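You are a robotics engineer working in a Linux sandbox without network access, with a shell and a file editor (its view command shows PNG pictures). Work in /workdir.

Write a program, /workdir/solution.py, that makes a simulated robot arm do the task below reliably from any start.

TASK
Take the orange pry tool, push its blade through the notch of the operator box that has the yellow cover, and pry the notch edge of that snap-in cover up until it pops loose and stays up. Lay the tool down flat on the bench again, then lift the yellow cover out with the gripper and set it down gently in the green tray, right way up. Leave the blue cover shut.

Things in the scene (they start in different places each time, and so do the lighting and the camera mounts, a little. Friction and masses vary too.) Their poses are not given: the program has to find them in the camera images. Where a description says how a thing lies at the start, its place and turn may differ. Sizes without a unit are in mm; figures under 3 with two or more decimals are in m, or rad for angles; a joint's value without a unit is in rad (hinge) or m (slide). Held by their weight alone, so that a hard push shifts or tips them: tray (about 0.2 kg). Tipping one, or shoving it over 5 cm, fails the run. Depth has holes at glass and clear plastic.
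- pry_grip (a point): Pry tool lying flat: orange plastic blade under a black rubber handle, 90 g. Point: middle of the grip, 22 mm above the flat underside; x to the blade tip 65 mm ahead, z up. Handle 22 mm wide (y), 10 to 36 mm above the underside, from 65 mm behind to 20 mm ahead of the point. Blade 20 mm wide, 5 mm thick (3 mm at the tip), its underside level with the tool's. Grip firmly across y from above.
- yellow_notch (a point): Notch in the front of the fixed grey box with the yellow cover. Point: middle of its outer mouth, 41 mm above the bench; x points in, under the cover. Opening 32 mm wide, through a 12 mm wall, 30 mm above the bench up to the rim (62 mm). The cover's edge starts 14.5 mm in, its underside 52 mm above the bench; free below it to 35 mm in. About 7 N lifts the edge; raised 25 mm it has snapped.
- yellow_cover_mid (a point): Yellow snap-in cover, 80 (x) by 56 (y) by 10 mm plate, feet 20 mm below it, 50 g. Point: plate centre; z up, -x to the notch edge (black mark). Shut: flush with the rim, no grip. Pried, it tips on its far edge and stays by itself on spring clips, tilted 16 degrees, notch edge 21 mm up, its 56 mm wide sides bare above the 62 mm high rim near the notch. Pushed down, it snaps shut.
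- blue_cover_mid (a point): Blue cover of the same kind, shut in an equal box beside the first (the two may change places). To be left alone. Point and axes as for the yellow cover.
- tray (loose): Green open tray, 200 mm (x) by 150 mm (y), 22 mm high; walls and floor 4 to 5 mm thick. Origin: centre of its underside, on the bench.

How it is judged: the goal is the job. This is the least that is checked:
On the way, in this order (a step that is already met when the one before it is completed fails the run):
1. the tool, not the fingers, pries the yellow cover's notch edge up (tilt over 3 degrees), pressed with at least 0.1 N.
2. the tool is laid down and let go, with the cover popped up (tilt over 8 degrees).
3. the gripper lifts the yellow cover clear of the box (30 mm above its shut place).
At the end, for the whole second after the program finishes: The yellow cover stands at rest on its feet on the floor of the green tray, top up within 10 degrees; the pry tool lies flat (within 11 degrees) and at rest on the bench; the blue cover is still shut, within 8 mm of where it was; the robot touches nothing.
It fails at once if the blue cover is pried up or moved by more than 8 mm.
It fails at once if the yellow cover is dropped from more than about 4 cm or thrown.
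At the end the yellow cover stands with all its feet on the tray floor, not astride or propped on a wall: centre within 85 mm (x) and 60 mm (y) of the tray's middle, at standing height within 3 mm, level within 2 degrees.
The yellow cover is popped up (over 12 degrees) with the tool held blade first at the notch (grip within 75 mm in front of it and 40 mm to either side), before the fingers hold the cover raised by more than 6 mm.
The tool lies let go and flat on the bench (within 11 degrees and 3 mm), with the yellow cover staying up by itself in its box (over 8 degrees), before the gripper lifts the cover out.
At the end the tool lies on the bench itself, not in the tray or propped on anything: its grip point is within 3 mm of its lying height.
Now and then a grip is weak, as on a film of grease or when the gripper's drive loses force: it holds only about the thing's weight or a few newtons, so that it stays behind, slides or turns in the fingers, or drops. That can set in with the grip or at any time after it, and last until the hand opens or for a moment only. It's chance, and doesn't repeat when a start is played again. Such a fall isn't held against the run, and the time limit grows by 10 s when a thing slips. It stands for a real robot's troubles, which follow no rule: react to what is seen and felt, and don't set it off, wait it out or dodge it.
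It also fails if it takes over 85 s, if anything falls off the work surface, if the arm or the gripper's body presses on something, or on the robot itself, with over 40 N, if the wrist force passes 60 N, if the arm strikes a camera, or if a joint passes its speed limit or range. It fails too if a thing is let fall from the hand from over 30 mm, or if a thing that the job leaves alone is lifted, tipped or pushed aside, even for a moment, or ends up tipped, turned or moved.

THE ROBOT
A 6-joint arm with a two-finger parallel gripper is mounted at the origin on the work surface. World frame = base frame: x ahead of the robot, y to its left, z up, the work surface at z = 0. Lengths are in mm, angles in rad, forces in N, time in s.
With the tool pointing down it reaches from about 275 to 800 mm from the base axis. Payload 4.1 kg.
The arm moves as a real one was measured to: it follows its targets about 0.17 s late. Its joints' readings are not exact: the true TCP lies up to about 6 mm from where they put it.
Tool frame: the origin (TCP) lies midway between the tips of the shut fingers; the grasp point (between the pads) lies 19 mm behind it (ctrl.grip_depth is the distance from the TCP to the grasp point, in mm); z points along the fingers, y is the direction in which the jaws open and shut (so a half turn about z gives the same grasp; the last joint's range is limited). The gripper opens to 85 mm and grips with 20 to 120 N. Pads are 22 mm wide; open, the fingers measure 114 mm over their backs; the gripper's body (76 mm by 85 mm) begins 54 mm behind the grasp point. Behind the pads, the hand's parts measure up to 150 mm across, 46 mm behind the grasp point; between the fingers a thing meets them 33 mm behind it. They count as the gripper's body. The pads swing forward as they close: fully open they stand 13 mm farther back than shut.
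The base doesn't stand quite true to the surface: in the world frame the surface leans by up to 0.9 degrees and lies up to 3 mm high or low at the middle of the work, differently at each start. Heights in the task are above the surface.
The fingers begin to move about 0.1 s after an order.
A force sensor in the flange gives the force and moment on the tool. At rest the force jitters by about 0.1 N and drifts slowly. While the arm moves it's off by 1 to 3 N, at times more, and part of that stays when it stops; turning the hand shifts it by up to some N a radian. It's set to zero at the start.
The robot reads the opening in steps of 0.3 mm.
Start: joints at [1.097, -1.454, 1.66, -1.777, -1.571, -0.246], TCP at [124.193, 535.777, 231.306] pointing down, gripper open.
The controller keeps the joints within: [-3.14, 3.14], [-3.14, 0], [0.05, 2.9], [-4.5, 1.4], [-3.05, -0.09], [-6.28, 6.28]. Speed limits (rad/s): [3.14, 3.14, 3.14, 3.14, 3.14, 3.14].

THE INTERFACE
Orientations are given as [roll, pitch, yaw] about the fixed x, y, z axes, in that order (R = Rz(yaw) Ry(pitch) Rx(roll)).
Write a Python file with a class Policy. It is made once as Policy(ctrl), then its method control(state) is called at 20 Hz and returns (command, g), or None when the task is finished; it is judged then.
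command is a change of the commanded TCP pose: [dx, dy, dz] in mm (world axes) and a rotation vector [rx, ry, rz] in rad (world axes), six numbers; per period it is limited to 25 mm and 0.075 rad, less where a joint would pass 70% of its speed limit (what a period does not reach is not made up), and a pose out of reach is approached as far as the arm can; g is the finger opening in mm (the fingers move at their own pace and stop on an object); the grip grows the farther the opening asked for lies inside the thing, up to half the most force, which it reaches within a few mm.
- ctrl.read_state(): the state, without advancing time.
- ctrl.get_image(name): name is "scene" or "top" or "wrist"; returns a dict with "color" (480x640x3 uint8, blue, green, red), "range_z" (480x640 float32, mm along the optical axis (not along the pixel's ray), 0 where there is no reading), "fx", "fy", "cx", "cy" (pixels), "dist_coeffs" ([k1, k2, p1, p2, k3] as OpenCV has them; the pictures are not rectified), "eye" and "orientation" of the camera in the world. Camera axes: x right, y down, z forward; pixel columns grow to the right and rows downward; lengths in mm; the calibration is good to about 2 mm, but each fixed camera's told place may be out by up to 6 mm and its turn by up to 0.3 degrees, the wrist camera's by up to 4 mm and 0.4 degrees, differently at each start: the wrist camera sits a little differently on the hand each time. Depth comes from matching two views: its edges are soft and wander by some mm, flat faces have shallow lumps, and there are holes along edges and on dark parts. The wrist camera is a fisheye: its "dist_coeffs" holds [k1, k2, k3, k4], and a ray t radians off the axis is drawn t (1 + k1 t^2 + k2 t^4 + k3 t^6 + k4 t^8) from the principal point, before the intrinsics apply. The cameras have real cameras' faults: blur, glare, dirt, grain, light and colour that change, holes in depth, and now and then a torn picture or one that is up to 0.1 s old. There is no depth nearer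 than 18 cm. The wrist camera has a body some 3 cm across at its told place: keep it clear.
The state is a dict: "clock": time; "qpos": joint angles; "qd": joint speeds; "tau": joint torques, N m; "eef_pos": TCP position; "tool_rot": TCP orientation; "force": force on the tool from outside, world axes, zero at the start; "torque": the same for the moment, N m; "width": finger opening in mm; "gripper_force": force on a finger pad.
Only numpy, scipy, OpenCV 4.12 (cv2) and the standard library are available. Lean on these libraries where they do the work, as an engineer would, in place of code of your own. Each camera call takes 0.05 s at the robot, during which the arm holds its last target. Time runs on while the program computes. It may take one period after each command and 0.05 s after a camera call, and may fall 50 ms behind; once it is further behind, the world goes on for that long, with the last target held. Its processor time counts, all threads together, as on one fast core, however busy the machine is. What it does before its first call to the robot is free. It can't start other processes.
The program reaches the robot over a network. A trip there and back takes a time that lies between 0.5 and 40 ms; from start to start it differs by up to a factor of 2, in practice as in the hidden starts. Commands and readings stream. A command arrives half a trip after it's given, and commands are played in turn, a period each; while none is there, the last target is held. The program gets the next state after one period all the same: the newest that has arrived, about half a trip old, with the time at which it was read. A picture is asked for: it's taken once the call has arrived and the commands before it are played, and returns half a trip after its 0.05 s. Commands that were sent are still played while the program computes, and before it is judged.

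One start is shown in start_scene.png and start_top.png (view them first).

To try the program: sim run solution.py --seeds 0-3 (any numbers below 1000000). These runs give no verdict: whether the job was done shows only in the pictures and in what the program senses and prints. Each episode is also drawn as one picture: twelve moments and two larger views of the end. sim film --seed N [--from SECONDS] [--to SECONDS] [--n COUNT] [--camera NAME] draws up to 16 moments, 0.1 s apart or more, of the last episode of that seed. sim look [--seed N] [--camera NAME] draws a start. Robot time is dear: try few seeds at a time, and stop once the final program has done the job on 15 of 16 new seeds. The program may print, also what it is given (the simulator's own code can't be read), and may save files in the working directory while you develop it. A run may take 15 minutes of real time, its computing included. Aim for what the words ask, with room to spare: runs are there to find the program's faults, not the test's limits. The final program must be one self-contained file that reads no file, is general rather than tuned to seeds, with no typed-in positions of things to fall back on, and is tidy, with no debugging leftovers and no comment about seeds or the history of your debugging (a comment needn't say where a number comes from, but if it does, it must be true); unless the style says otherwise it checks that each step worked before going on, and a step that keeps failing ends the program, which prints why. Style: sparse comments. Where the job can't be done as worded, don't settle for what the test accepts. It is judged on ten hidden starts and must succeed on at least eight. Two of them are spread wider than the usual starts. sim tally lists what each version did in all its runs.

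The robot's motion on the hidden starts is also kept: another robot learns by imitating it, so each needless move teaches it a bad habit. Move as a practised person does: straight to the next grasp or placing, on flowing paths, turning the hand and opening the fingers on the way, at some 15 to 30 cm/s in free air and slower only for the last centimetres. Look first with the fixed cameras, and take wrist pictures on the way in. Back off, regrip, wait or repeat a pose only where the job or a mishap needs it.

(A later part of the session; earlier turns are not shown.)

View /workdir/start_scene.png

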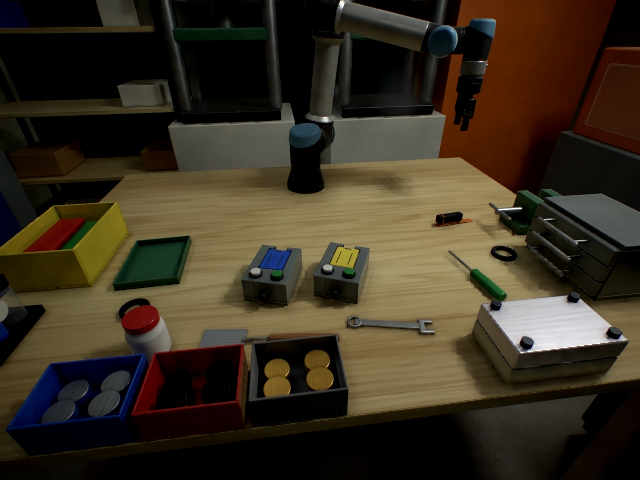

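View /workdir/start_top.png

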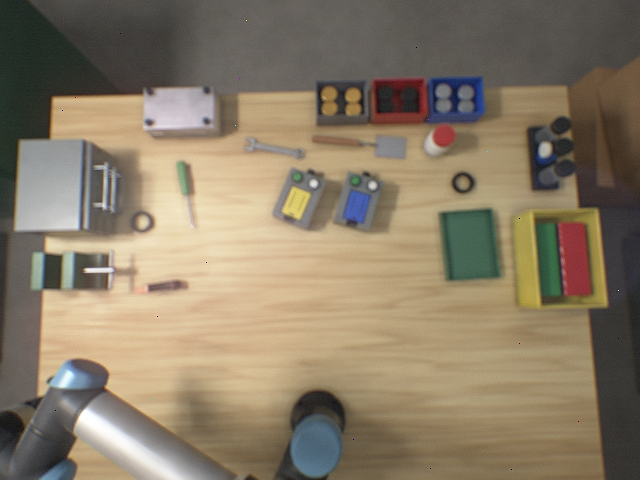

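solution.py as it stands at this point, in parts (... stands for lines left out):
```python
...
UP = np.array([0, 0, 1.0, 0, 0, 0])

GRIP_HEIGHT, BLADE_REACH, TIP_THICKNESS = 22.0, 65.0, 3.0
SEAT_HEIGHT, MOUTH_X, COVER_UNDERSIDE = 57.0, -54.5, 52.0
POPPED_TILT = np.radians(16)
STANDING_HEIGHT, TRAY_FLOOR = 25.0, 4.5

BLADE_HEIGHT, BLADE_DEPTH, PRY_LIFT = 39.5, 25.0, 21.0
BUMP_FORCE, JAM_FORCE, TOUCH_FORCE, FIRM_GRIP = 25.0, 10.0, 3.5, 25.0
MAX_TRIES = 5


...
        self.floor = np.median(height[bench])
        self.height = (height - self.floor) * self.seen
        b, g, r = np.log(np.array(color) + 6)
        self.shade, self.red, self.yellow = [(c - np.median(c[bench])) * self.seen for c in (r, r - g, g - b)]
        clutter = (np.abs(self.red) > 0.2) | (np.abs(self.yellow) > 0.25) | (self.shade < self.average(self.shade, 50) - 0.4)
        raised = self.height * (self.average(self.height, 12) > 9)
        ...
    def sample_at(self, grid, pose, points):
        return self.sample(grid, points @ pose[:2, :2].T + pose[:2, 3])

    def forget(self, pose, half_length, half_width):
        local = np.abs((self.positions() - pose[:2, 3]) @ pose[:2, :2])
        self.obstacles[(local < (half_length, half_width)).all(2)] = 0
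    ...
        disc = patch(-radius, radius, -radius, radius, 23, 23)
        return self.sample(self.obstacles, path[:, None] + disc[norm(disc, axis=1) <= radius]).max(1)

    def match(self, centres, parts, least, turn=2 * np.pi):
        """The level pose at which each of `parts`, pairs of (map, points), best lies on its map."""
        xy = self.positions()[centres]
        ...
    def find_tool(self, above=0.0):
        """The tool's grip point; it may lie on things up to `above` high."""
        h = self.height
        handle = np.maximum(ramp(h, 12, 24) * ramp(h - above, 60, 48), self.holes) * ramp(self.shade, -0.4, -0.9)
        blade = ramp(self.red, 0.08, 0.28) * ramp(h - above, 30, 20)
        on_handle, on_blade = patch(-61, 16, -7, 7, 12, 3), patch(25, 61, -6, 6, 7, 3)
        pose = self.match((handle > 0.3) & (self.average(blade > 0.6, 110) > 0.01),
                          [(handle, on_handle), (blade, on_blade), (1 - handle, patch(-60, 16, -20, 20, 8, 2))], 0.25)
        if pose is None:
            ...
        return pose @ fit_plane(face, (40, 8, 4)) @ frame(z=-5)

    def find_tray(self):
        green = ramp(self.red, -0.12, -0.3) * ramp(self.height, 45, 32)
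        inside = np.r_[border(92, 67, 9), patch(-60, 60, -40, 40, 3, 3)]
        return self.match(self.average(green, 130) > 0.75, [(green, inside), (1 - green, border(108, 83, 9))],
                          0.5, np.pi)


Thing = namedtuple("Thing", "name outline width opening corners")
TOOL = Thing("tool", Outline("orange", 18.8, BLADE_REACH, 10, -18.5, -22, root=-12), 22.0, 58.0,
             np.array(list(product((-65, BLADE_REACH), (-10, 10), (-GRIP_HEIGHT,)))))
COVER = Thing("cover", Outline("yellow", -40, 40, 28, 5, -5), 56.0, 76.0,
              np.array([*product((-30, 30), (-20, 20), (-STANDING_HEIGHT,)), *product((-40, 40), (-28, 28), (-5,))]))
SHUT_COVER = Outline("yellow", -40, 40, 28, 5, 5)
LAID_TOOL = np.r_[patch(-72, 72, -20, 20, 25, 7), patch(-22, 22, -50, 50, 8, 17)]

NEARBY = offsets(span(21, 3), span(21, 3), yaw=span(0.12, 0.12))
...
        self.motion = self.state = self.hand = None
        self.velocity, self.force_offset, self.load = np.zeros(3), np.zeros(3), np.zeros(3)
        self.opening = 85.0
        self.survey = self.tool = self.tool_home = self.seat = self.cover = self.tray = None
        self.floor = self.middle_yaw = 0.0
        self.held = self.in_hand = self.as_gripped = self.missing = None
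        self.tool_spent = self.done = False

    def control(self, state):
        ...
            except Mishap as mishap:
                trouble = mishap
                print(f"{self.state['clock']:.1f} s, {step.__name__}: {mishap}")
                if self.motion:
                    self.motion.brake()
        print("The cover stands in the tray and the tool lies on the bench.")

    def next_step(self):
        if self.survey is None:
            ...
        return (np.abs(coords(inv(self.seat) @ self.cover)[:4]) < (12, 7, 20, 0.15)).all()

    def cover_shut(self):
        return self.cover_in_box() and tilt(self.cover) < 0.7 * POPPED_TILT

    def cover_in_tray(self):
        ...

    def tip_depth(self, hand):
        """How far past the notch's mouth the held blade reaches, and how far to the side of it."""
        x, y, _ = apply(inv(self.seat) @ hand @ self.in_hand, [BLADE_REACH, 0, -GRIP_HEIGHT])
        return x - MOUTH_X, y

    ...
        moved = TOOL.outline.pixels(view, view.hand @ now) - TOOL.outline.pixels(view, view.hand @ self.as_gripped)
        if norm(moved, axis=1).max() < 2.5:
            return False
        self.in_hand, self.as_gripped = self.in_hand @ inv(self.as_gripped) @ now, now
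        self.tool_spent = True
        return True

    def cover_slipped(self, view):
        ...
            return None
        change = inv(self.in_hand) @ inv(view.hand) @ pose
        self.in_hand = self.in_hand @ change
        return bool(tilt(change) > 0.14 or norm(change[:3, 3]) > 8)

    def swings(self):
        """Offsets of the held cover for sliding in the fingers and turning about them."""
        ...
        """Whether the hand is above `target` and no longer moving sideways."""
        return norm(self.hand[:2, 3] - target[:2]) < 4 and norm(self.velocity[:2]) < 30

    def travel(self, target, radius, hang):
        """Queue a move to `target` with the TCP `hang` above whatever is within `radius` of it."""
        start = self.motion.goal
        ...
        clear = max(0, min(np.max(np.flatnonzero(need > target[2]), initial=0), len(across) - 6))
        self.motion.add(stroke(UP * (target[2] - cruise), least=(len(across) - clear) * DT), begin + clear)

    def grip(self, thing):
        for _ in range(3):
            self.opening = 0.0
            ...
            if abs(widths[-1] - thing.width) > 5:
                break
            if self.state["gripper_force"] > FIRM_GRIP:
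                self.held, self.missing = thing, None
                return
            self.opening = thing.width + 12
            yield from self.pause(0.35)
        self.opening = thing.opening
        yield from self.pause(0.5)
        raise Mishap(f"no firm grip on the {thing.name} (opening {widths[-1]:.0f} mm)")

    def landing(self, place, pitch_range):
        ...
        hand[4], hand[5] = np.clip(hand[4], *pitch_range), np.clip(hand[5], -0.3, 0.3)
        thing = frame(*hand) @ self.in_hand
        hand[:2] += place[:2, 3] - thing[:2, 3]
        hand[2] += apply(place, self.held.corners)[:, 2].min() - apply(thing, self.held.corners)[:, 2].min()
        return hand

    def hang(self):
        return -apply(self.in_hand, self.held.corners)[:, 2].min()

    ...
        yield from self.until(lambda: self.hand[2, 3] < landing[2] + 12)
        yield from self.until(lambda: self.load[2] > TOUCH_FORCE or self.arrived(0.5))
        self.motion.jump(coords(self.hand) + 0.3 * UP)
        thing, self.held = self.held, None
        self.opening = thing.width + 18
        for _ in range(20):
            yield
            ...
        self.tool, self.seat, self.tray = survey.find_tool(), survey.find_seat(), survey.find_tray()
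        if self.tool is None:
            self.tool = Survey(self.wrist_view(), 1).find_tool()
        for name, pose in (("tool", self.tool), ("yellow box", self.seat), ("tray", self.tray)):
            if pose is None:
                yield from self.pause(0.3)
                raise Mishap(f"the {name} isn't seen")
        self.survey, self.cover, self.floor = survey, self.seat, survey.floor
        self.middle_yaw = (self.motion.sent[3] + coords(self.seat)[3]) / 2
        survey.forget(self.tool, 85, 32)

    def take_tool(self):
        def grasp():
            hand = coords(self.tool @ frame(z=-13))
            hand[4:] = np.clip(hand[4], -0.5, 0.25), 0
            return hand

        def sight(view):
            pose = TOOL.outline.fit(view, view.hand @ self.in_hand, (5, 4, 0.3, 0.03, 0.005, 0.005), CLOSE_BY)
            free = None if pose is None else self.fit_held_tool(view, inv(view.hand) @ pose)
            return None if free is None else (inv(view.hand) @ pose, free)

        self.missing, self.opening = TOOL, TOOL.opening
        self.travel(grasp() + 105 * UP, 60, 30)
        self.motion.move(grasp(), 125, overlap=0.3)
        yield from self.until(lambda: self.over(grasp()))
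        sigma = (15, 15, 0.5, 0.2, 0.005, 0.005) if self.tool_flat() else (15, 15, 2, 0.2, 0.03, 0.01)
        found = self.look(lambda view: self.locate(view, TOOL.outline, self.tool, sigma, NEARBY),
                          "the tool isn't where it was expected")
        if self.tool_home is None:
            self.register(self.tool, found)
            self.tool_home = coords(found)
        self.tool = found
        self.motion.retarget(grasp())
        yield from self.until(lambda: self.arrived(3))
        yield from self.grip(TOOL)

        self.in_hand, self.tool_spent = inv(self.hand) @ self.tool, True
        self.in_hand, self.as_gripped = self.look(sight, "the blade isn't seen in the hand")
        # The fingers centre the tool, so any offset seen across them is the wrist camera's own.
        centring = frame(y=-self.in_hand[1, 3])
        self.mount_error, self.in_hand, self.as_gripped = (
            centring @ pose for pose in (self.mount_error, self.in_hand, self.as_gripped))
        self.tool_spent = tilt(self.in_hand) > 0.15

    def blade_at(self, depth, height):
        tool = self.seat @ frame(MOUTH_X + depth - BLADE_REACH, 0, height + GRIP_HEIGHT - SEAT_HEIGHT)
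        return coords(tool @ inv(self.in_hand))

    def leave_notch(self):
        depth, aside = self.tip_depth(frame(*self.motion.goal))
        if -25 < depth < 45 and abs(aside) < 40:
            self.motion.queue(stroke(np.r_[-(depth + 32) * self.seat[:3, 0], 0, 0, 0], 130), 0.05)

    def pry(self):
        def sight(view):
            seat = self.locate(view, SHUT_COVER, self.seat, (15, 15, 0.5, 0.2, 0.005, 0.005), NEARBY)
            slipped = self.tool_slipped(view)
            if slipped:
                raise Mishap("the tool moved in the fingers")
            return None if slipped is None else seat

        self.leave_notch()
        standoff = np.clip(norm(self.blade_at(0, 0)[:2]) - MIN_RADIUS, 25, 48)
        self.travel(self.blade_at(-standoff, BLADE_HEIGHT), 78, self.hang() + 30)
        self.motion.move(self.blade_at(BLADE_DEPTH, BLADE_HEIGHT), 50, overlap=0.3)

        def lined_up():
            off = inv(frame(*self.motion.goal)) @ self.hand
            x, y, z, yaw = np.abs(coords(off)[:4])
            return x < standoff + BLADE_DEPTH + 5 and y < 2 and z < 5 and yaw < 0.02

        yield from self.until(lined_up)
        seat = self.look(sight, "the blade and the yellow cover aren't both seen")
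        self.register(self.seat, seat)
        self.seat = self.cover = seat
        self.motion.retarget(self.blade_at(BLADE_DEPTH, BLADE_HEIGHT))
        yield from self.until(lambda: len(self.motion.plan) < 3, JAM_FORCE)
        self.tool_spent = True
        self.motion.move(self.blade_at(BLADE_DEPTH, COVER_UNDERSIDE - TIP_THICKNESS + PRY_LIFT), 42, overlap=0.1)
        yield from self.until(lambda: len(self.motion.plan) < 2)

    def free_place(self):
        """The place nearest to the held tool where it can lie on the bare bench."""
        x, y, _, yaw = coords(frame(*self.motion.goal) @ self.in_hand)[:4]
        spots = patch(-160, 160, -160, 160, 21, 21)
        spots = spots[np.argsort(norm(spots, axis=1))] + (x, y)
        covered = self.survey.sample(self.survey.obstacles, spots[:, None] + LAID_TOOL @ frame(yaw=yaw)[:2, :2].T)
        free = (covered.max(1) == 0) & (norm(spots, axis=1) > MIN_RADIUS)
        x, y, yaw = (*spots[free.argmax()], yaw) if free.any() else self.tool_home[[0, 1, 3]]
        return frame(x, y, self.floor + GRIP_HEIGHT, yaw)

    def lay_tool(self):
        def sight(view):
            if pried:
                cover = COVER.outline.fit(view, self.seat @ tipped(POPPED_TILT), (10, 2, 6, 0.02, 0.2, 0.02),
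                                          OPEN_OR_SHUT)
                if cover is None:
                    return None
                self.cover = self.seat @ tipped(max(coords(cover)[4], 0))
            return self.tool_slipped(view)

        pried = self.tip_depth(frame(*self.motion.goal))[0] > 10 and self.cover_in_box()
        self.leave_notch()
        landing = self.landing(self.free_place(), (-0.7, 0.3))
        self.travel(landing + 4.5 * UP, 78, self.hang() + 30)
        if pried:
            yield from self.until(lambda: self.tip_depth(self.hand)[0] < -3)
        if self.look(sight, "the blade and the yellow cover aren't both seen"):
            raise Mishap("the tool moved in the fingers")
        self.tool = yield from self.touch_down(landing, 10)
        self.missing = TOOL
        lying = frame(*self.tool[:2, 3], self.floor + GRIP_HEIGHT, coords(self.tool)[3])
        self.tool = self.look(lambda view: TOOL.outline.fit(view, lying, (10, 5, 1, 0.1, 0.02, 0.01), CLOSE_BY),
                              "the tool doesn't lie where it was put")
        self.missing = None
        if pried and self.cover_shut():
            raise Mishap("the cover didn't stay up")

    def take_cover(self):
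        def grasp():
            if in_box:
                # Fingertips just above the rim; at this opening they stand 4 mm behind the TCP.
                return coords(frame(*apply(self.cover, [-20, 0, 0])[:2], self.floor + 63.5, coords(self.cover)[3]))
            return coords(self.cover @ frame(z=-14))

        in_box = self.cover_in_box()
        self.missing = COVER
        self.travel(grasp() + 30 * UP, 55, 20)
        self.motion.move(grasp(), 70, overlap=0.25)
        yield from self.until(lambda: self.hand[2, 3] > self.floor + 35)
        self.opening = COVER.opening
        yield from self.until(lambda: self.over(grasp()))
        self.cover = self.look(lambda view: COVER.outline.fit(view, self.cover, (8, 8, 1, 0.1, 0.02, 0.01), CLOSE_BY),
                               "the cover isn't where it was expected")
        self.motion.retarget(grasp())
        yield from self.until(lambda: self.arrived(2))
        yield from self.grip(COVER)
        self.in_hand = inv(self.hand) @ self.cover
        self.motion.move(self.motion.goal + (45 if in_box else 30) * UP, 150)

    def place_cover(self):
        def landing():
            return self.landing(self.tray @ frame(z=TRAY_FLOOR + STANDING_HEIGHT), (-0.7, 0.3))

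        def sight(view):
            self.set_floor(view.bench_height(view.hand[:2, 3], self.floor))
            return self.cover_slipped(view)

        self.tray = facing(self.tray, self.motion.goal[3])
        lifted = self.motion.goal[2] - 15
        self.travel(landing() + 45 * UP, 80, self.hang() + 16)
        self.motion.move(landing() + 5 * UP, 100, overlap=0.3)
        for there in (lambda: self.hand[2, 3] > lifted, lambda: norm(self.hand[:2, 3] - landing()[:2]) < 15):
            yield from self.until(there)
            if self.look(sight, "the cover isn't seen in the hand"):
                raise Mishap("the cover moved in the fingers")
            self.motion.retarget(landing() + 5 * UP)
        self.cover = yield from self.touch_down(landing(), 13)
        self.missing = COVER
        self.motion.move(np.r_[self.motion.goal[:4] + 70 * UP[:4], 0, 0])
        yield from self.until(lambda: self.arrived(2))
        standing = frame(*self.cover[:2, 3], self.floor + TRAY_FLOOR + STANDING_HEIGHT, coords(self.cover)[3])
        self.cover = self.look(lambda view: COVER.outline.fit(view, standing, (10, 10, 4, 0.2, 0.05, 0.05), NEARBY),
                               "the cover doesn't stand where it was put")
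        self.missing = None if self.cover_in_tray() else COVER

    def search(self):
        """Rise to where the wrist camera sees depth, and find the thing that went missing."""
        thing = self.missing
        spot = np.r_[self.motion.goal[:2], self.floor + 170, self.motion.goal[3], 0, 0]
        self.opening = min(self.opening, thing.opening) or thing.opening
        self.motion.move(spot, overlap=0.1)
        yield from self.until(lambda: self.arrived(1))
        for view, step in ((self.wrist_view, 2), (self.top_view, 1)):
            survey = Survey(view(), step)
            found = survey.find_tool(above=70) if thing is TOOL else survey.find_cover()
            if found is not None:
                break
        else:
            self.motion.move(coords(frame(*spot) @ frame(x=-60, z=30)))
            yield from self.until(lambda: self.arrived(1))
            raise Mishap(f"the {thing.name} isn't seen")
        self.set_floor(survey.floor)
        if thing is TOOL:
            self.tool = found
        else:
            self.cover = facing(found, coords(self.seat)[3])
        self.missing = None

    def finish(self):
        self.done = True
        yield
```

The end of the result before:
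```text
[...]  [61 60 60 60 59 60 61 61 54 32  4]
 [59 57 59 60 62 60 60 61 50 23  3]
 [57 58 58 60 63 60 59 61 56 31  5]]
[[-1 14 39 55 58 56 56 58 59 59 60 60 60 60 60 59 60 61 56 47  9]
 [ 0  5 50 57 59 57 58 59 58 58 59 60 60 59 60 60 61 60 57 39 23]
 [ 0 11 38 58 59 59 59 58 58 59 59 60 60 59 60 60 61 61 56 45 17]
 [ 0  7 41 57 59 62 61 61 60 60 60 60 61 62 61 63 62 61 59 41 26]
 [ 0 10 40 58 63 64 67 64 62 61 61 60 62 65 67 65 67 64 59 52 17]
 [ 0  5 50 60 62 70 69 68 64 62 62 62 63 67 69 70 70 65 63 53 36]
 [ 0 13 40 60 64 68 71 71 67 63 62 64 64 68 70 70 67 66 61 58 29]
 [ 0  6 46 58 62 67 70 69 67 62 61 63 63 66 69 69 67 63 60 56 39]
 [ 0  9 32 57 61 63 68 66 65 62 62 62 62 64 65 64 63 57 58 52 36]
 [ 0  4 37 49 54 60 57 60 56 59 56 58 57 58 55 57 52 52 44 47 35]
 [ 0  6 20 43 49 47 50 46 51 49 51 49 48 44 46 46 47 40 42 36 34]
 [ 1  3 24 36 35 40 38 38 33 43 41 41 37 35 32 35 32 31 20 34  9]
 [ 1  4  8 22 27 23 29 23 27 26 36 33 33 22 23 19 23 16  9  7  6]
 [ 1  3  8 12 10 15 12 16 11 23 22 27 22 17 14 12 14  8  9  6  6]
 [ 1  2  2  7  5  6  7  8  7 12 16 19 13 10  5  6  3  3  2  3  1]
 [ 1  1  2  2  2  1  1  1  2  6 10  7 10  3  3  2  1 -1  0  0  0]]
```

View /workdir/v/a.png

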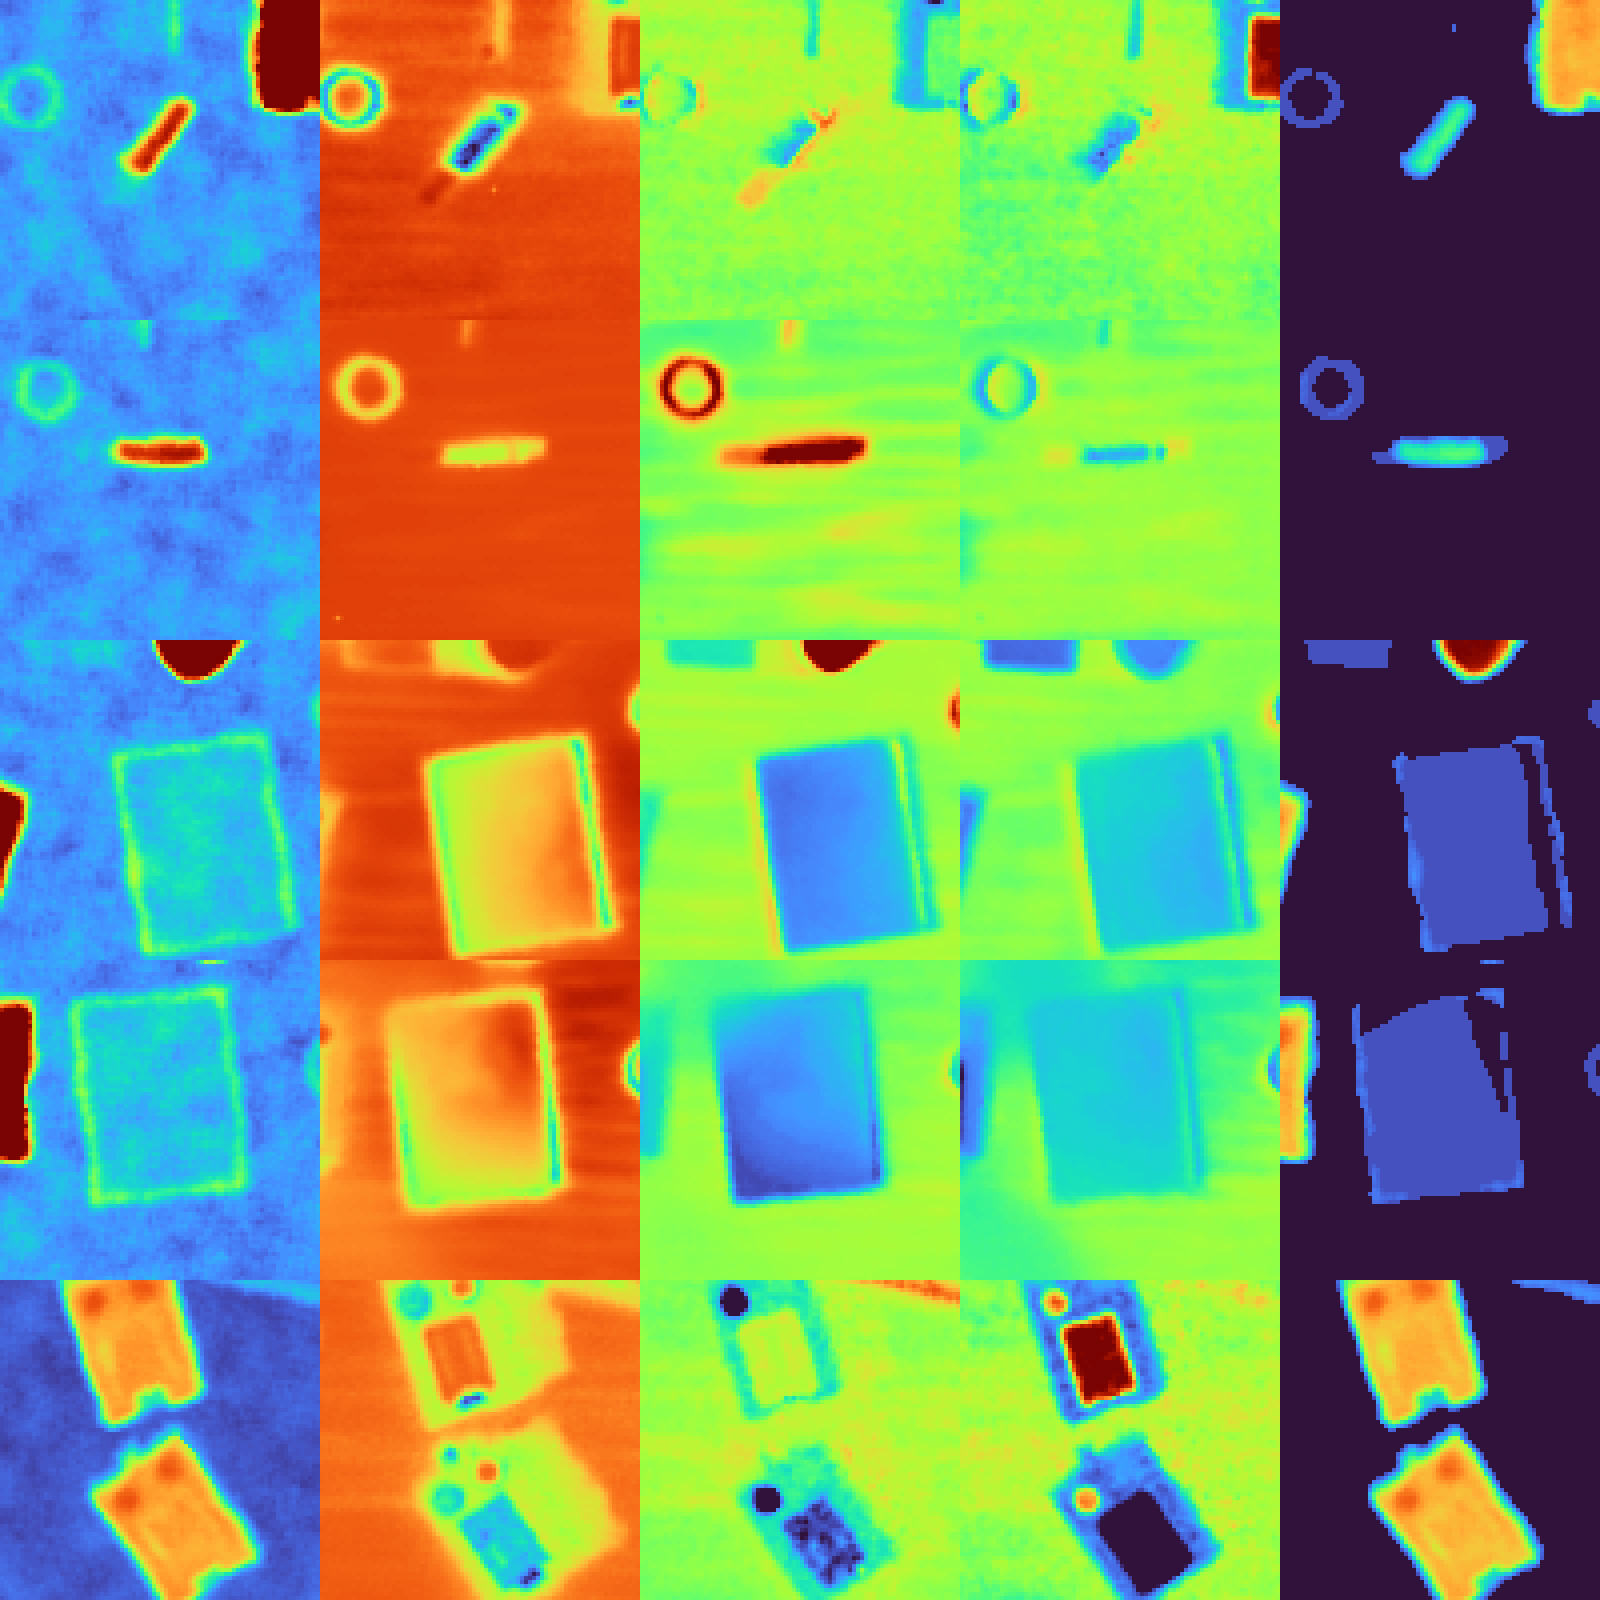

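```bash
cd /workdir; python3 - <<'E'
s=open('solution.py').read()
def rep(a,b):
    global s
    assert s.count(a)==1,(a,s.count(a)); s=s.replace(a,b)
def block(a,b,new):
    global s
    i=s.index(a); j=s.index(b,i); s=s[:i]+new+s[j:]
rep("for c in (r, r - g, g - b)]","for c in (g, r - g, g - b)]")
block("    def forget(self","    def match(",'''    def mark(self, pose, half_length, half_width, height):
        local = np.abs((self.positions() - pose[:2, 3]) @ pose[:2, :2])
        self.obstacles[(local < (half_length, half_width)).all(2)] = height

    def heights_under(self, points, slack):
        """The highest obstacle within `slack` of each point's place on the bench."""
        size = 2 * round(slack / self.CELL) + 1
        grown = cv2.dilate(self.obstacles, cv2.getStructuringElement(cv2.MORPH_ELLIPSE, (size, size)))
        return self.sample(grown, points[..., :2])

''')
rep("handle = np.maximum(ramp(h, 12, 24) * ramp(h - above, 60, 48), self.holes) * ramp(self.shade, -0.4, -0.9)",
    "raised = np.maximum(ramp(h, 14, 26) * ramp(h - above, 60, 48), self.holes)\n        handle = raised * ramp(self.shade, -0.25, -0.7)")
rep("blade = ramp(self.red, 0.08, 0.28) * ramp(h - above, 30, 20)","blade = ramp(self.red, 0.03, 0.18) * ramp(h - above, 30, 18)")
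rep("(self.average(blade > 0.6, 110) > 0.01)","(self.average(blade > 0.5, 110) > 0.01)")
rep("ramp(self.red, -0.12, -0.3)","ramp(self.red, -0.08, -0.2)")
block('Thing = namedtuple','SHUT_COVER =','''def level(points, z):
    return np.c_[points, np.full(len(points), float(z))]


def hand_body(opening):
    """Points on the underside of the fingers, the gripper and the wrist camera."""
    tip = opening / 2 + 14
    return np.r_[level(patch(-11, 11, -tip, tip, 3, 7), 0), level(patch(-14, 14, -tip - 14, tip + 14, 3, 2), 40),
                 level(patch(-18, 18, -tip / 3 - 57, tip / 3 + 57, 3, 9), 60), level(border(38, 43, 4), 70),
                 level(patch(54, 90, -3, 33, 3, 3), 122)]


Thing = namedtuple("Thing", "name outline width underside")
TOOL = Thing("tool", Outline("orange", 18.8, BLADE_REACH, 10, -18.5, -22, root=-12), 22.0,
             level(patch(-65, BLADE_REACH, -11, 11, 21, 3), -GRIP_HEIGHT))
COVER = Thing("cover", Outline("yellow", -40, 40, 28, 5, -5), 56.0,
              np.r_[level(patch(-30, 30, -22, 22, 4, 3), -STANDING_HEIGHT), level(border(40, 28, 4), -5)])
''')
block("LAID_TOOL =","\nNEARBY","")
rep("BLADE_HEIGHT, BLADE_DEPTH, PRY_LIFT = 39.5, 25.0, 21.0","PRY_RISE = 24.0")
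rep("SEAT_HEIGHT, MOUTH_X, COVER_UNDERSIDE = 57.0, -54.5, 52.0","SEAT_HEIGHT, MOUTH_X, COVER_UNDERSIDE, RAISED_EDGE_DEPTH = 57.0, -54.5, 52.0, 18.5")
rep("MAX_TRIES = 5","MAX_TRIES = 6")
rep('''                if self.motion:
                    self.motion.brake()
''','''                self.motion.brake()
                yield from self.pause(0.3)
''')
rep('''        self.floor = self.middle_yaw = 0.0
''','''        self.floor = self.middle_yaw = self.pry_pitch = 0.0
''')
rep("self.tool_spent = self.done = False","self.tool_spent = self.slipped = self.done = False")
rep('''        self.in_hand, self.as_gripped = self.in_hand @ inv(self.as_gripped) @ now, now
        self.tool_spent = True
        return True''','''        self.in_hand, self.as_gripped = self.in_hand @ inv(self.as_gripped) @ now, now
        self.slipped = True
        return True''')
rep('''        return bool(tilt(change) > 0.14 or norm(change[:3, 3]) > 8)
''','''        moved = bool(tilt(change) > 0.14 or norm(change[:3, 3]) > 8)
        self.slipped |= moved
        return moved

    def see_cover_in_box(self, view):
        """The cover in its box, tipped as far as the height of its notch edge shows."""
        pose = COVER.outline.fit(view, self.seat @ tipped(POPPED_TILT), (10, 2, 6, 0.02, 0.2, 0.02), OPEN_OR_SHUT)
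        if pose is None:
            return None
        rise = apply(inv(self.seat) @ pose, [-40, 0, 0])[2]
        return self.seat @ tipped(np.arcsin(np.clip(rise / 76, 0, 0.4)))
''')
rep("tilt(self.cover) < 0.7 * POPPED_TILT","tilt(self.cover) < 0.6 * POPPED_TILT")
block("    def travel(self","    def grip(self",'''    def body(self, opening):
        return hand_body(opening) if self.held is None else np.r_[
            hand_body(self.held.width), apply(self.in_hand, self.held.underside)]

    def travel(self, target, clearance):
        """Queue a move to `target` that passes over the things on the way with `clearance` to spare."""
        start = self.motion.goal
        change = self.motion.towards(target)
        if norm(change[:2]) < 15 and abs(change[3]) < 0.2:
            self.motion.queue(stroke(change), 0.25)
            return
        if abs(change[3]) > 0.5:
            change[3] = self.middle_yaw + wrap(target[3] - self.middle_yaw) - start[3]
        across = stroke(change * (1 - UP))
        path = start * (1 - UP) + across.cumsum(0)
        points = self.body(self.opening) @ Rotation.from_euler("ZYX", path[:, 3:]).as_matrix().transpose(0, 2, 1)
        points += path[:, None, :3]
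        need = self.floor + clearance + (self.survey.heights_under(points, 16) - points[..., 2]).max(1)
        cruise = max(start[2], need.max())
        self.motion.queue(stroke(UP * (cruise - start[2])), 0.25)
        begin = self.motion.queue(across, 0.3)
        clear = max(0, min(np.max(np.flatnonzero(need > target[2]), initial=0), len(across) - 5))
        self.motion.add(stroke(UP * (target[2] - cruise), least=(len(across) - clear) * DT), begin + clear)

    def spare_room(self, points, slack):
        """How far `points` stay above the things on the bench, per row."""
        heights = self.survey.heights_under(points, slack)
        return np.where(heights > 0, points[..., 2] - self.floor - heights, np.inf).min(-1)

''')
rep("self.held, self.missing = thing, None","self.held, self.missing, self.slipped = thing, None, False")
rep("        self.opening = thing.opening\n        yield from self.pause(0.5)\n","        self.opening = thing.width + 20\n        yield from self.pause(0.3)\n")
s=s.replace("self.held.corners","self.held.underside")
block("    def hang(self)","        thing, self.held = self.held, None",'''    def landing_gap(self):
        return UP * (12.0 if self.slipped else 5.0)

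    def touch_down(self, landing):
        """Creep on until the held thing is felt to stand, and let it go."""
        self.motion.move(landing - self.landing_gap(), 12, overlap=0.15)
        yield from self.until(lambda: self.hand[2, 3] < landing[2] + 15)
        yield from self.until(lambda: self.load[2] > TOUCH_FORCE or self.arrived(0.5))
        self.motion.jump(coords(self.hand) + 0.3 * UP)
''')
rep("self.opening = thing.width + 18","self.opening = thing.width + 16")
block("        for name, pose in ((\"tool\"","    def search(self)",'''        for name, pose in (("tool", self.tool), ("yellow box", self.seat), ("tray", self.tray)):
            if pose is None:
                raise Mishap(f"the {name} isn't seen")
        self.survey, self.cover, self.floor = survey, self.seat, survey.floor
        self.middle_yaw = (self.motion.sent[3] + coords(self.seat)[3]) / 2
        box = self.seat @ frame(x=20)
        survey.mark(self.tray, 100, 75, 22)
        survey.mark(self.tool @ frame(x=-5), 82, 26, 0)
        survey.mark(box, 86, 62, 0)
        self.pry_pitch = self.choose_pry_pitch()
        survey.mark(box, 75, 54, 80)
        yield

    def blade_at(self, pitch, back=0.0):
        """The tool with its tip under the cover's edge, nose down by `pitch`, drawn `back` along its length."""
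        steepness = ramp(pitch, 0, 0.4)
        tip = frame(MOUTH_X + 25 - 1.5 * steepness, 0, 39.5 - 4 * steepness - SEAT_HEIGHT, pitch=pitch)
        return self.seat @ tip @ frame(-BLADE_REACH - back, 0, GRIP_HEIGHT)

    def choose_pry_pitch(self):
        """Level if the way to the notch is free, else just steep enough for the handle to clear what is in it."""
        body = np.r_[TOOL.underside, apply(TOOL_GRASP, hand_body(TOOL.width))]
        pitches = np.radians(np.arange(0, 46, 5))
        room = np.array([self.spare_room(np.concatenate([apply(self.blade_at(pitch, back), body)
                                                         for back in range(0, 81, 10)]), 8) for pitch in pitches])
        return pitches[np.argmax(np.minimum(room, 10))]

    def take_tool(self):
        def grasp():
            hand = coords(self.tool @ TOOL_GRASP)
            hand[4:] = np.clip(hand[4], -0.5, 0.25), 0
            return hand

        def sight(view):
            pose = TOOL.outline.fit(view, view.hand @ self.in_hand, (5, 4, 0.3, 0.03, 0.005, 0.005), CLOSE_BY)
            free = None if pose is None else self.fit_held_tool(view, inv(view.hand) @ pose)
            return None if free is None else (inv(view.hand) @ pose, free)

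        self.missing = TOOL
        self.clear_tool_mark()
        if norm(self.motion.towards(grasp())[:3]) > 15:
            cramped = self.spare_room(apply(frame(*grasp()), hand_body(46)), 8) < 3
            self.opening = 37.0 if cramped else 46.0
            self.travel(grasp() + 110 * UP, 30)
            self.motion.move(grasp() + 50 * UP, 125, overlap=0.3)
            yield from self.until(lambda: self.over(grasp()))
            sigma = (15, 15, 0.5, 0.2, 0.005, 0.005) if self.tool_flat() else (15, 15, 2, 0.2, 0.03, 0.01)
            found = self.look(lambda view: self.locate(view, TOOL.outline, self.tool, sigma, NEARBY),
                              "the tool isn't where it was expected")
            if self.tool_home is None:
                self.register(self.tool, found)
                self.tool_home = coords(found)
            self.tool = found
            self.motion.retarget(grasp() + 50 * UP)
        self.motion.move(grasp(), 110, overlap=0.2)
        yield from self.until(lambda: self.arrived(2.5))
        yield from self.grip(TOOL)

        self.in_hand, self.as_gripped, self.tool_spent = inv(self.hand) @ self.tool, inv(self.hand) @ self.tool, True
        self.in_hand, self.as_gripped = self.look(sight, "the blade isn't seen in the hand")
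        # The fingers centre the tool, so any offset seen across them is the wrist camera's own.
        centring = frame(y=-self.in_hand[1, 3])
        self.mount_error, self.in_hand, self.as_gripped = (
            centring @ pose for pose in (self.mount_error, self.in_hand, self.as_gripped))
        self.tool_spent = not self.tool_flat()

    def clear_tool_mark(self):
        if self.tool_mark is not None:
            self.survey.mark(self.tool_mark, 72, 18, 0)
            self.tool_mark = None

    def leave_notch(self):
        hand = frame(*self.motion.goal)
        depth, aside = self.tip_depth(hand)
        if -25 < depth < 45 and abs(aside) < 40:
            back = (depth + 32) * (self.seat @ frame(pitch=self.pry_pitch))[:3, 0]
            self.motion.queue(stroke(np.r_[-back, 0, 0, 0], 130), 0.05)

    def pry(self):
        def hand_at(back):
            return coords(self.blade_at(self.pry_pitch, back) @ inv(self.in_hand))

        def lined_up():
            off = np.abs(coords(inv(self.blade_at(self.pry_pitch)) @ self.hand @ self.in_hand))
            return off[0] < standoff + 5 and off[1] < 2 and off[2] < 5 + raised and off[3:].max() < 0.02

        def sight(view):
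            if self.tool_slipped(view) is None:
                return None
            if (np.abs(coords(self.in_hand @ TOOL_GRASP)[[0, 2, 4]]) > (8, 7, 0.14)).any():
                self.tool_spent = True
                raise Mishap("the tool moved in the fingers")
            seat = self.locate(view, SHUT_COVER, self.seat, (15, 15, 0.5, 0.2, 0.005, 0.005), NEARBY)
            cover = self.see_cover_in_box(view) if seat is None else None
            if cover is not None and tilt(cover) > 0.6 * POPPED_TILT:
                self.cover = cover
                raise Mishap("the cover is up already")
            return seat

        self.leave_notch()
        standoff = np.clip(norm(hand_at(0)[:2]) - MIN_RADIUS, 50, 73)
        raised = 12 * np.sin(self.pry_pitch)
        self.travel(hand_at(standoff) + raised * UP, 30)
        self.motion.move(hand_at(0) + raised * UP, 35 if self.pry_pitch else 52, overlap=0.3)
        yield from self.until(lined_up)
        seat = self.look(sight, "the blade and the yellow cover aren't both seen")
        self.register(self.seat, seat)
        self.seat = self.cover = seat
        self.motion.retarget(hand_at(0))
        yield from self.until(lambda: len(self.motion.plan) < 3, JAM_FORCE)

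        # A level blade bears on the cover with its tip, a steep one with its back against the cover's edge.
        self.tool_spent = True
        x, _, z = apply(inv(self.seat) @ self.blade_at(self.pry_pitch), BLADE_TIP)
        overhang = (x - MOUTH_X - RAISED_EDGE_DEPTH) * np.tan(max(self.pry_pitch, POPPED_TILT))
        lift = COVER_UNDERSIDE + PRY_RISE - TIP_THICKNESS / np.cos(self.pry_pitch) - overhang - SEAT_HEIGHT - z
        self.motion.move(hand_at(0) + lift * UP, 42, overlap=0.1)
        yield from self.until(lambda: len(self.motion.plan) < 2)

    def free_place(self):
        """The place nearest to the held tool where it can lie on the bare bench."""
        x, y, _, yaw = coords(frame(*self.motion.goal) @ self.in_hand)[:4]
        spots = patch(-200, 200, -200, 200, 21, 21)
        spots = spots[np.argsort(norm(spots, axis=1))] + (x, y)
        body = apply(frame(z=GRIP_HEIGHT, yaw=yaw), np.r_[TOOL.underside, apply(TOOL_GRASP, hand_body(46))])
        free = self.spare_room(level(spots, self.floor)[:, None] + body, 16) > 10
        free &= norm(spots, axis=1) > MIN_RADIUS
        x, y, yaw = (*spots[free.argmax()], yaw) if free.any() else self.tool_home[[0, 1, 3]]
        return frame(x, y, self.floor + GRIP_HEIGHT, yaw)

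    def lay_tool(self):
        def sight(view):
            if pried:
                cover = self.see_cover_in_box(view)
                if cover is None:
                    return None
                self.cover = cover
            return self.tool_slipped(view)

        pried = self.tip_depth(frame(*self.motion.goal))[0] > 10 and self.cover_in_box()
        self.leave_notch()
        landing = self.landing(self.free_place(), (-0.7, 0.3))
        self.travel(landing + self.landing_gap(), 25)
        if pried:
            yield from self.until(lambda: self.tip_depth(self.hand)[0] < -3)
        if self.look(sight, "the blade and the yellow cover aren't both seen"):
            raise Mishap("the tool moved in the fingers")
        self.tool = yield from self.touch_down(landing)
        self.missing = TOOL
        lying = frame(*self.tool[:2, 3], self.floor + GRIP_HEIGHT, coords(self.tool)[3])
        self.tool = self.look(lambda view: TOOL.outline.fit(view, lying, (10, 5, 1, 0.1, 0.02, 0.01), CLOSE_BY),
                              "the tool doesn't lie where it was put")
        self.missing, self.tool_mark = None, self.tool
        self.survey.mark(self.tool, 65, 11, 36)
        if pried and self.cover_shut():
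            raise Mishap("the cover didn't stay up")

    def take_cover(self):
        def grasp():
            if in_box:
                # Fingertips just above the rim; at this opening they stand 4 mm behind the TCP.
                return coords(frame(*apply(self.cover, [-20, 0, 0])[:2], self.floor + 63.5, coords(self.cover)[3]))
            return coords(self.cover @ frame(z=-14))

        in_box = self.cover_in_box()
        self.missing = COVER
        self.travel(grasp() + 32 * UP, 12)
        self.motion.move(grasp(), 70, overlap=0.25)
        yield from self.until(lambda: self.hand[2, 3] > self.floor + 45)
        self.opening = COVER.width + 20
        yield from self.until(lambda: self.over(grasp()))
        self.cover = self.look(lambda view: COVER.outline.fit(view, self.cover, (8, 8, 1, 0.1, 0.02, 0.01), CLOSE_BY),
                               "the cover isn't where it was expected")
        self.motion.retarget(grasp())
        yield from self.until(lambda: self.arrived(2))
        yield from self.grip(COVER)
        self.in_hand = inv(self.hand) @ self.cover
        self.motion.move(self.motion.goal + (45 if in_box else 30) * UP, 150)

    def place_cover(self):
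        def landing():
            return self.landing(self.tray @ frame(z=TRAY_FLOOR + STANDING_HEIGHT), (-0.7, 0.3))

        def sight(view):
            self.set_floor(view.bench_height(view.hand[:2, 3], self.floor))
            return self.cover_slipped(view)

        self.tray = facing(self.tray, self.motion.goal[3])
        lifted = self.motion.goal[2] - 15
        self.travel(landing() + 45 * UP, 14)
        self.motion.move(landing() + self.landing_gap(), 100, overlap=0.3)
        for there in (lambda: self.hand[2, 3] > lifted, lambda: norm(self.hand[:2, 3] - landing()[:2]) < 15):
            yield from self.until(there)
            if self.look(sight, "the cover isn't seen in the hand"):
                raise Mishap("the cover moved in the fingers")
            self.motion.retarget(landing() + self.landing_gap())
        self.cover = yield from self.touch_down(landing())
        self.missing = COVER
        self.motion.move(np.r_[self.motion.goal[:4] + 70 * UP[:4], 0, 0])
        yield from self.until(lambda: self.arrived(2))
        standing = frame(*self.cover[:2, 3], self.floor + TRAY_FLOOR + STANDING_HEIGHT, coords(self.cover)[3])
        self.cover = self.look(lambda view: COVER.outline.fit(view, standing, (10, 10, 4, 0.2, 0.05, 0.05), NEARBY),
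                               "the cover doesn't stand where it was put")
        self.missing = None if self.cover_in_tray() else COVER

''')
rep("self.opening = min(self.opening, thing.opening) or thing.opening","self.opening = thing.width + 20")
rep("self.tool = self.tool_home = self.seat","self.tool = self.tool_home = self.tool_mark = self.seat")
rep("SHUT_COVER = Outline","BLADE_TIP, TOOL_GRASP = (BLADE_REACH, 0, -GRIP_HEIGHT), frame(z=-13)\nSHUT_COVER = Outline")
rep("self.in_hand, [BLADE_REACH, 0, -GRIP_HEIGHT])","self.in_hand, BLADE_TIP)")
open('solution.py','w').write(s)
E
cat > t7.py <<'E'
from solution import *
import pickle,glob,time
for f in sorted(glob.glob('lay/s*')):
    d=pickle.load(open(f,'rb'))
    class C:
        def __init__(s): s.k=0
        def get_image(s,n):
            s.k+=1; return d['wrist'] if n=='wrist' else d['top'][s.k%3]
    P=Policy(C()); t=time.time()
    P.control(dict(clock=0,eef_pos=np.array([124.193, 535.777, 231.306]),tool_rot=np.array([np.pi,0,1.343]),force=np.zeros(3)))
    if P.survey is None: print(f,'FAIL'); continue
    cr=P.spare_room(apply(P.tool@TOOL_GRASP,hand_body(46)),8),P.spare_room(apply(P.tool@TOOL_GRASP,hand_body(37)),0)
    print(f[-8:-4],[np.round(coords(x)[[0,1,3]],1).tolist() for x in (P.tool,P.seat,P.tray)],'pitch',round(np.degrees(P.pry_pitch)),np.round(cr),'%.2f'%(time.time()-t))
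E
python3 t7.py
```

```text
s008 [[413.7, 318.0, 2.0], [646.0, 30.6, 0.0], [408.3, -368.1, 2.9]] pitch 0 [inf inf] 0.60
s009 [[521.5, 254.2, -2.3], [688.0, 20.5, 0.3], [532.3, -277.3, 0.2]] pitch 35 [inf inf] 0.52
s010 [[471.5, 253.2, 0.6], [545.8, -126.0, -0.2], [582.1, -372.2, 0.0]] pitch 0 [inf inf] 0.35
s011 [[476.3, 229.6, -2.8], [536.2, -118.2, 0.1], [501.3, -379.7, 3.1]] pitch 0 [ 7. 24.] 0.31
s012 [[385.0, 389.9, -0.9], [504.0, 187.9, -0.0], [471.5, -318.8, 3.0]] pitch 0 [inf inf] 0.27
s013 [[470.5, 351.8, 2.4], [568.7, 180.7, 0.0], [415.9, -277.4, 0.1]] pitch 0 [inf inf] 0.38
s014 [[434.1, 285.6, 1.6], [589.9, -192.1, -0.2], [528.5, -409.6, 3.0]] pitch 0 [inf inf] 0.33
s015 [[481.8, 298.0, 2.8], [592.1, 9.5, -0.4], [541.0, -376.6, 0.1]] pitch 0 [inf inf] 0.44
s016 [[414.4, 360.9, 2.4], [653.9, 110.0, 0.1], [501.2, -378.9, 3.0]] pitch 0 [inf inf] 0.30
s017 [[406.9, 312.7, 2.0], [500.6, -150.4, -0.4], [355.7, -397.8, 0.2]] pitch 0 [inf inf] 0.58
s018 [[379.5, 256.3, -3.1], [605.2, 154.4, 0.1], [377.8, -404.9, 0.2]] pitch 0 [inf inf] 0.47
s019 [[446.4, 331.7, 3.0], [503.3, 195.5, 0.0], [456.6, -413.8, 0.1]] pitch 0 [54. inf] 0.38
s020 [[385.9, 248.0, -2.9], [527.2, 161.4, -0.1], [474.7, -310.6, 0.1]] pitch 0 [inf inf] 0.55
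s021 [[394.5, 431.8, -1.4], [724.6, -46.4, -0.0], [529.0, -459.5, 3.1]] pitch 0 [inf inf] 0.59
s022 [[433.3, 297.8, -1.8], [651.6, 168.7, 0.5], [497.1, -333.6, 0.0]] pitch 0 [inf inf] 0.62
s023 [[458.3, 333.5, -0.3], [501.5, 137.7, -0.0], [463.9, -305.5, 3.1]] pitch 0 [inf inf] 0.55
s024 [[560.1, 440.2, 0.6], [514.0, -66.8, 0.4], [543.9, -305.4, 0.1]] pitch 0 [41. 61.] 0.61
s025 [[444.9, 228.4, 1.0], [595.5, -155.8, 0.2], [397.2, -405.0, 0.0]] pitch 0 [inf inf] 0.44
s026 [[500.3, 296.1, 0.1], [498.7, -218.4, 0.1], [556.2, -387.6, 0.2]] pitch 0 [inf inf] 0.46
s027 [[375.7, 459.6, 1.9], [597.6, -106.8, 0.2], [462.6, -281.4, 0.0]] pitch 0 [inf inf] 0.45
s028 [[425.6, 387.2, 2.6], [636.3, -159.3, 0.4], [391.6, -398.9, 3.0]] pitch 0 [inf inf] 0.47
s029 [[438.0, 306.2, 2.5], [513.0, -4.0, 0.4], [387.9, -422.2, 0.1]] pitch 0 [inf inf] 0.58
s030 [[549.7, 297.6, -2.7], [461.3, -163.5, -0.1], [412.0, -387.3, -0.0]] pitch 0 [inf inf] 0.35
s031 [[498.9, 345.3, -2.8], [528.1, 152.2, 0.3], [455.6, -393.3, 0.1]] pitch 0 [inf inf] 0.48
s032 [[370.9, 227.9, -2.7], [558.4, -33.3, -0.2], [442.0, -249.1, 0.2]] pitch 0 [inf inf] 0.51
s033 [[432.8, 306.3, -1.7], [528.9, -184.6, -0.4], [548.4, -433.9, 0.1]] pitch 0 [inf inf] 0.49
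s034 [[296.3, 373.0, 0.1], [530.8, -75.9, -0.2], [567.2, -372.4, 3.1]] pitch 0 [inf inf] 0.48
s035 [[455.0, 224.6, 0.8], [657.5, 15.2, 0.2], [463.5, -263.9, 0.1]] pitch 25 [inf inf] 0.46
s036 [[404.4, 272.3, -2.0], [628.5, -9.4, 0.3], [565.7, -368.6, 3.1]] pitch 0 [inf inf] 0.41
s037 [[463.8, 342.3, 1.6], [655.8, 46.4, -0.4], [460.4, -277.4, 0.1]] pitch 0 [inf inf] 0.50
s038 [[400.0, 220.6, 1.4], [604.8, -17.9, -0.0], [384.1, -404.5, 3.0]] pitch 0 [inf inf] 0.43
s039 [[571.7, 238.3, -2.2], [620.7, 14.3, -0.0], [578.1, -309.1, 0.1]] pitch 0 [inf inf] 0.44
s040 [[349.5, 353.6, -0.3], [526.0, 148.2, 0.1], [456.2, -368.4, 3.1]] pitch 0 [inf inf] 0.51
s041 [[394.6, 286.4, -1.1], [609.8, -173.4, -0.3], [380.0, -231.4, 0.2]] pitch 0 [inf inf] 0.40
s042 [[361.2, 415.0, 2.3], [606.4, -33.8, 0.4], [441.4, -358.6, 0.1]] pitch 0 [inf inf] 0.51
s043 [[484.8, 239.7, 0.1], [510.9, -94.1, -0.2], [601.0, -385.4, 0.2]] pitch 0 [inf inf] 0.47
s044 [[448.8, 301.4, -2.7], [656.9, 67.1, -0.0], [561.7, -241.9, 0.2]] pitch 5 [inf inf] 0.48
s045 [[456.8, 202.5, 1.3], [532.6, -79.7, 0.6], [456.0, -441.4, 0.1]] pitch 0 [inf inf] 0.46
s046 [[505.1, 282.6, 0.2], [641.1, 50.6, 0.0], [393.1, -318.8, -0.0]] pitch 0 [inf inf] 0.47
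s047 [[534.5, 331.9, -2.6], [562.8, -192.6, -0.7], [390.5, -368.8, 0.1]] pitch 0 [38. 49.] 0.54
s048 [[357.0, 346.0, -0.7], [657.6, 2.0, 0.2], [417.4, -282.3, -0.0]] pitch 0 [inf inf] 0.55
s049 [[294.3, 356.1, 0.9], [582.2, -198.2, -0.2], [353.6, -355.7, 0.1]] pitch 0 [inf inf] 0.56
s050 [[459.9, 370.9, -0.9], [709.1, -6.0, -0.0], [460.0, -363.6, 3.1]] pitch 0 [inf inf] 0.50
s051 [[414.8, 237.4, -1.2], [574.5, 213.6, 0.1], [374.9, -281.5, 3.0]] pitch 0 [inf inf] 0.65
s052 [[521.9, 203.7, -0.7], [524.7, -202.2, -0.2], [520.0, -393.1, 0.0]] pitch 0 [53. inf] 0.39
s053 [[515.1, 309.5, 0.6], [567.2, 17.1, -0.3], [540.9, -373.4, 0.2]] pitch 0 [inf inf] 0.38
s054 [[400.1, 370.6, -0.4], [544.3, 207.9, 0.2], [463.8, -360.7, 0.1]] pitch 0 [inf inf] 0.50
s055 [[364.2, 399.8, 2.4], [480.8, 169.2, -0.3], [550.1, -356.5, 3.1]] pitch 0 [inf inf] 0.47
```

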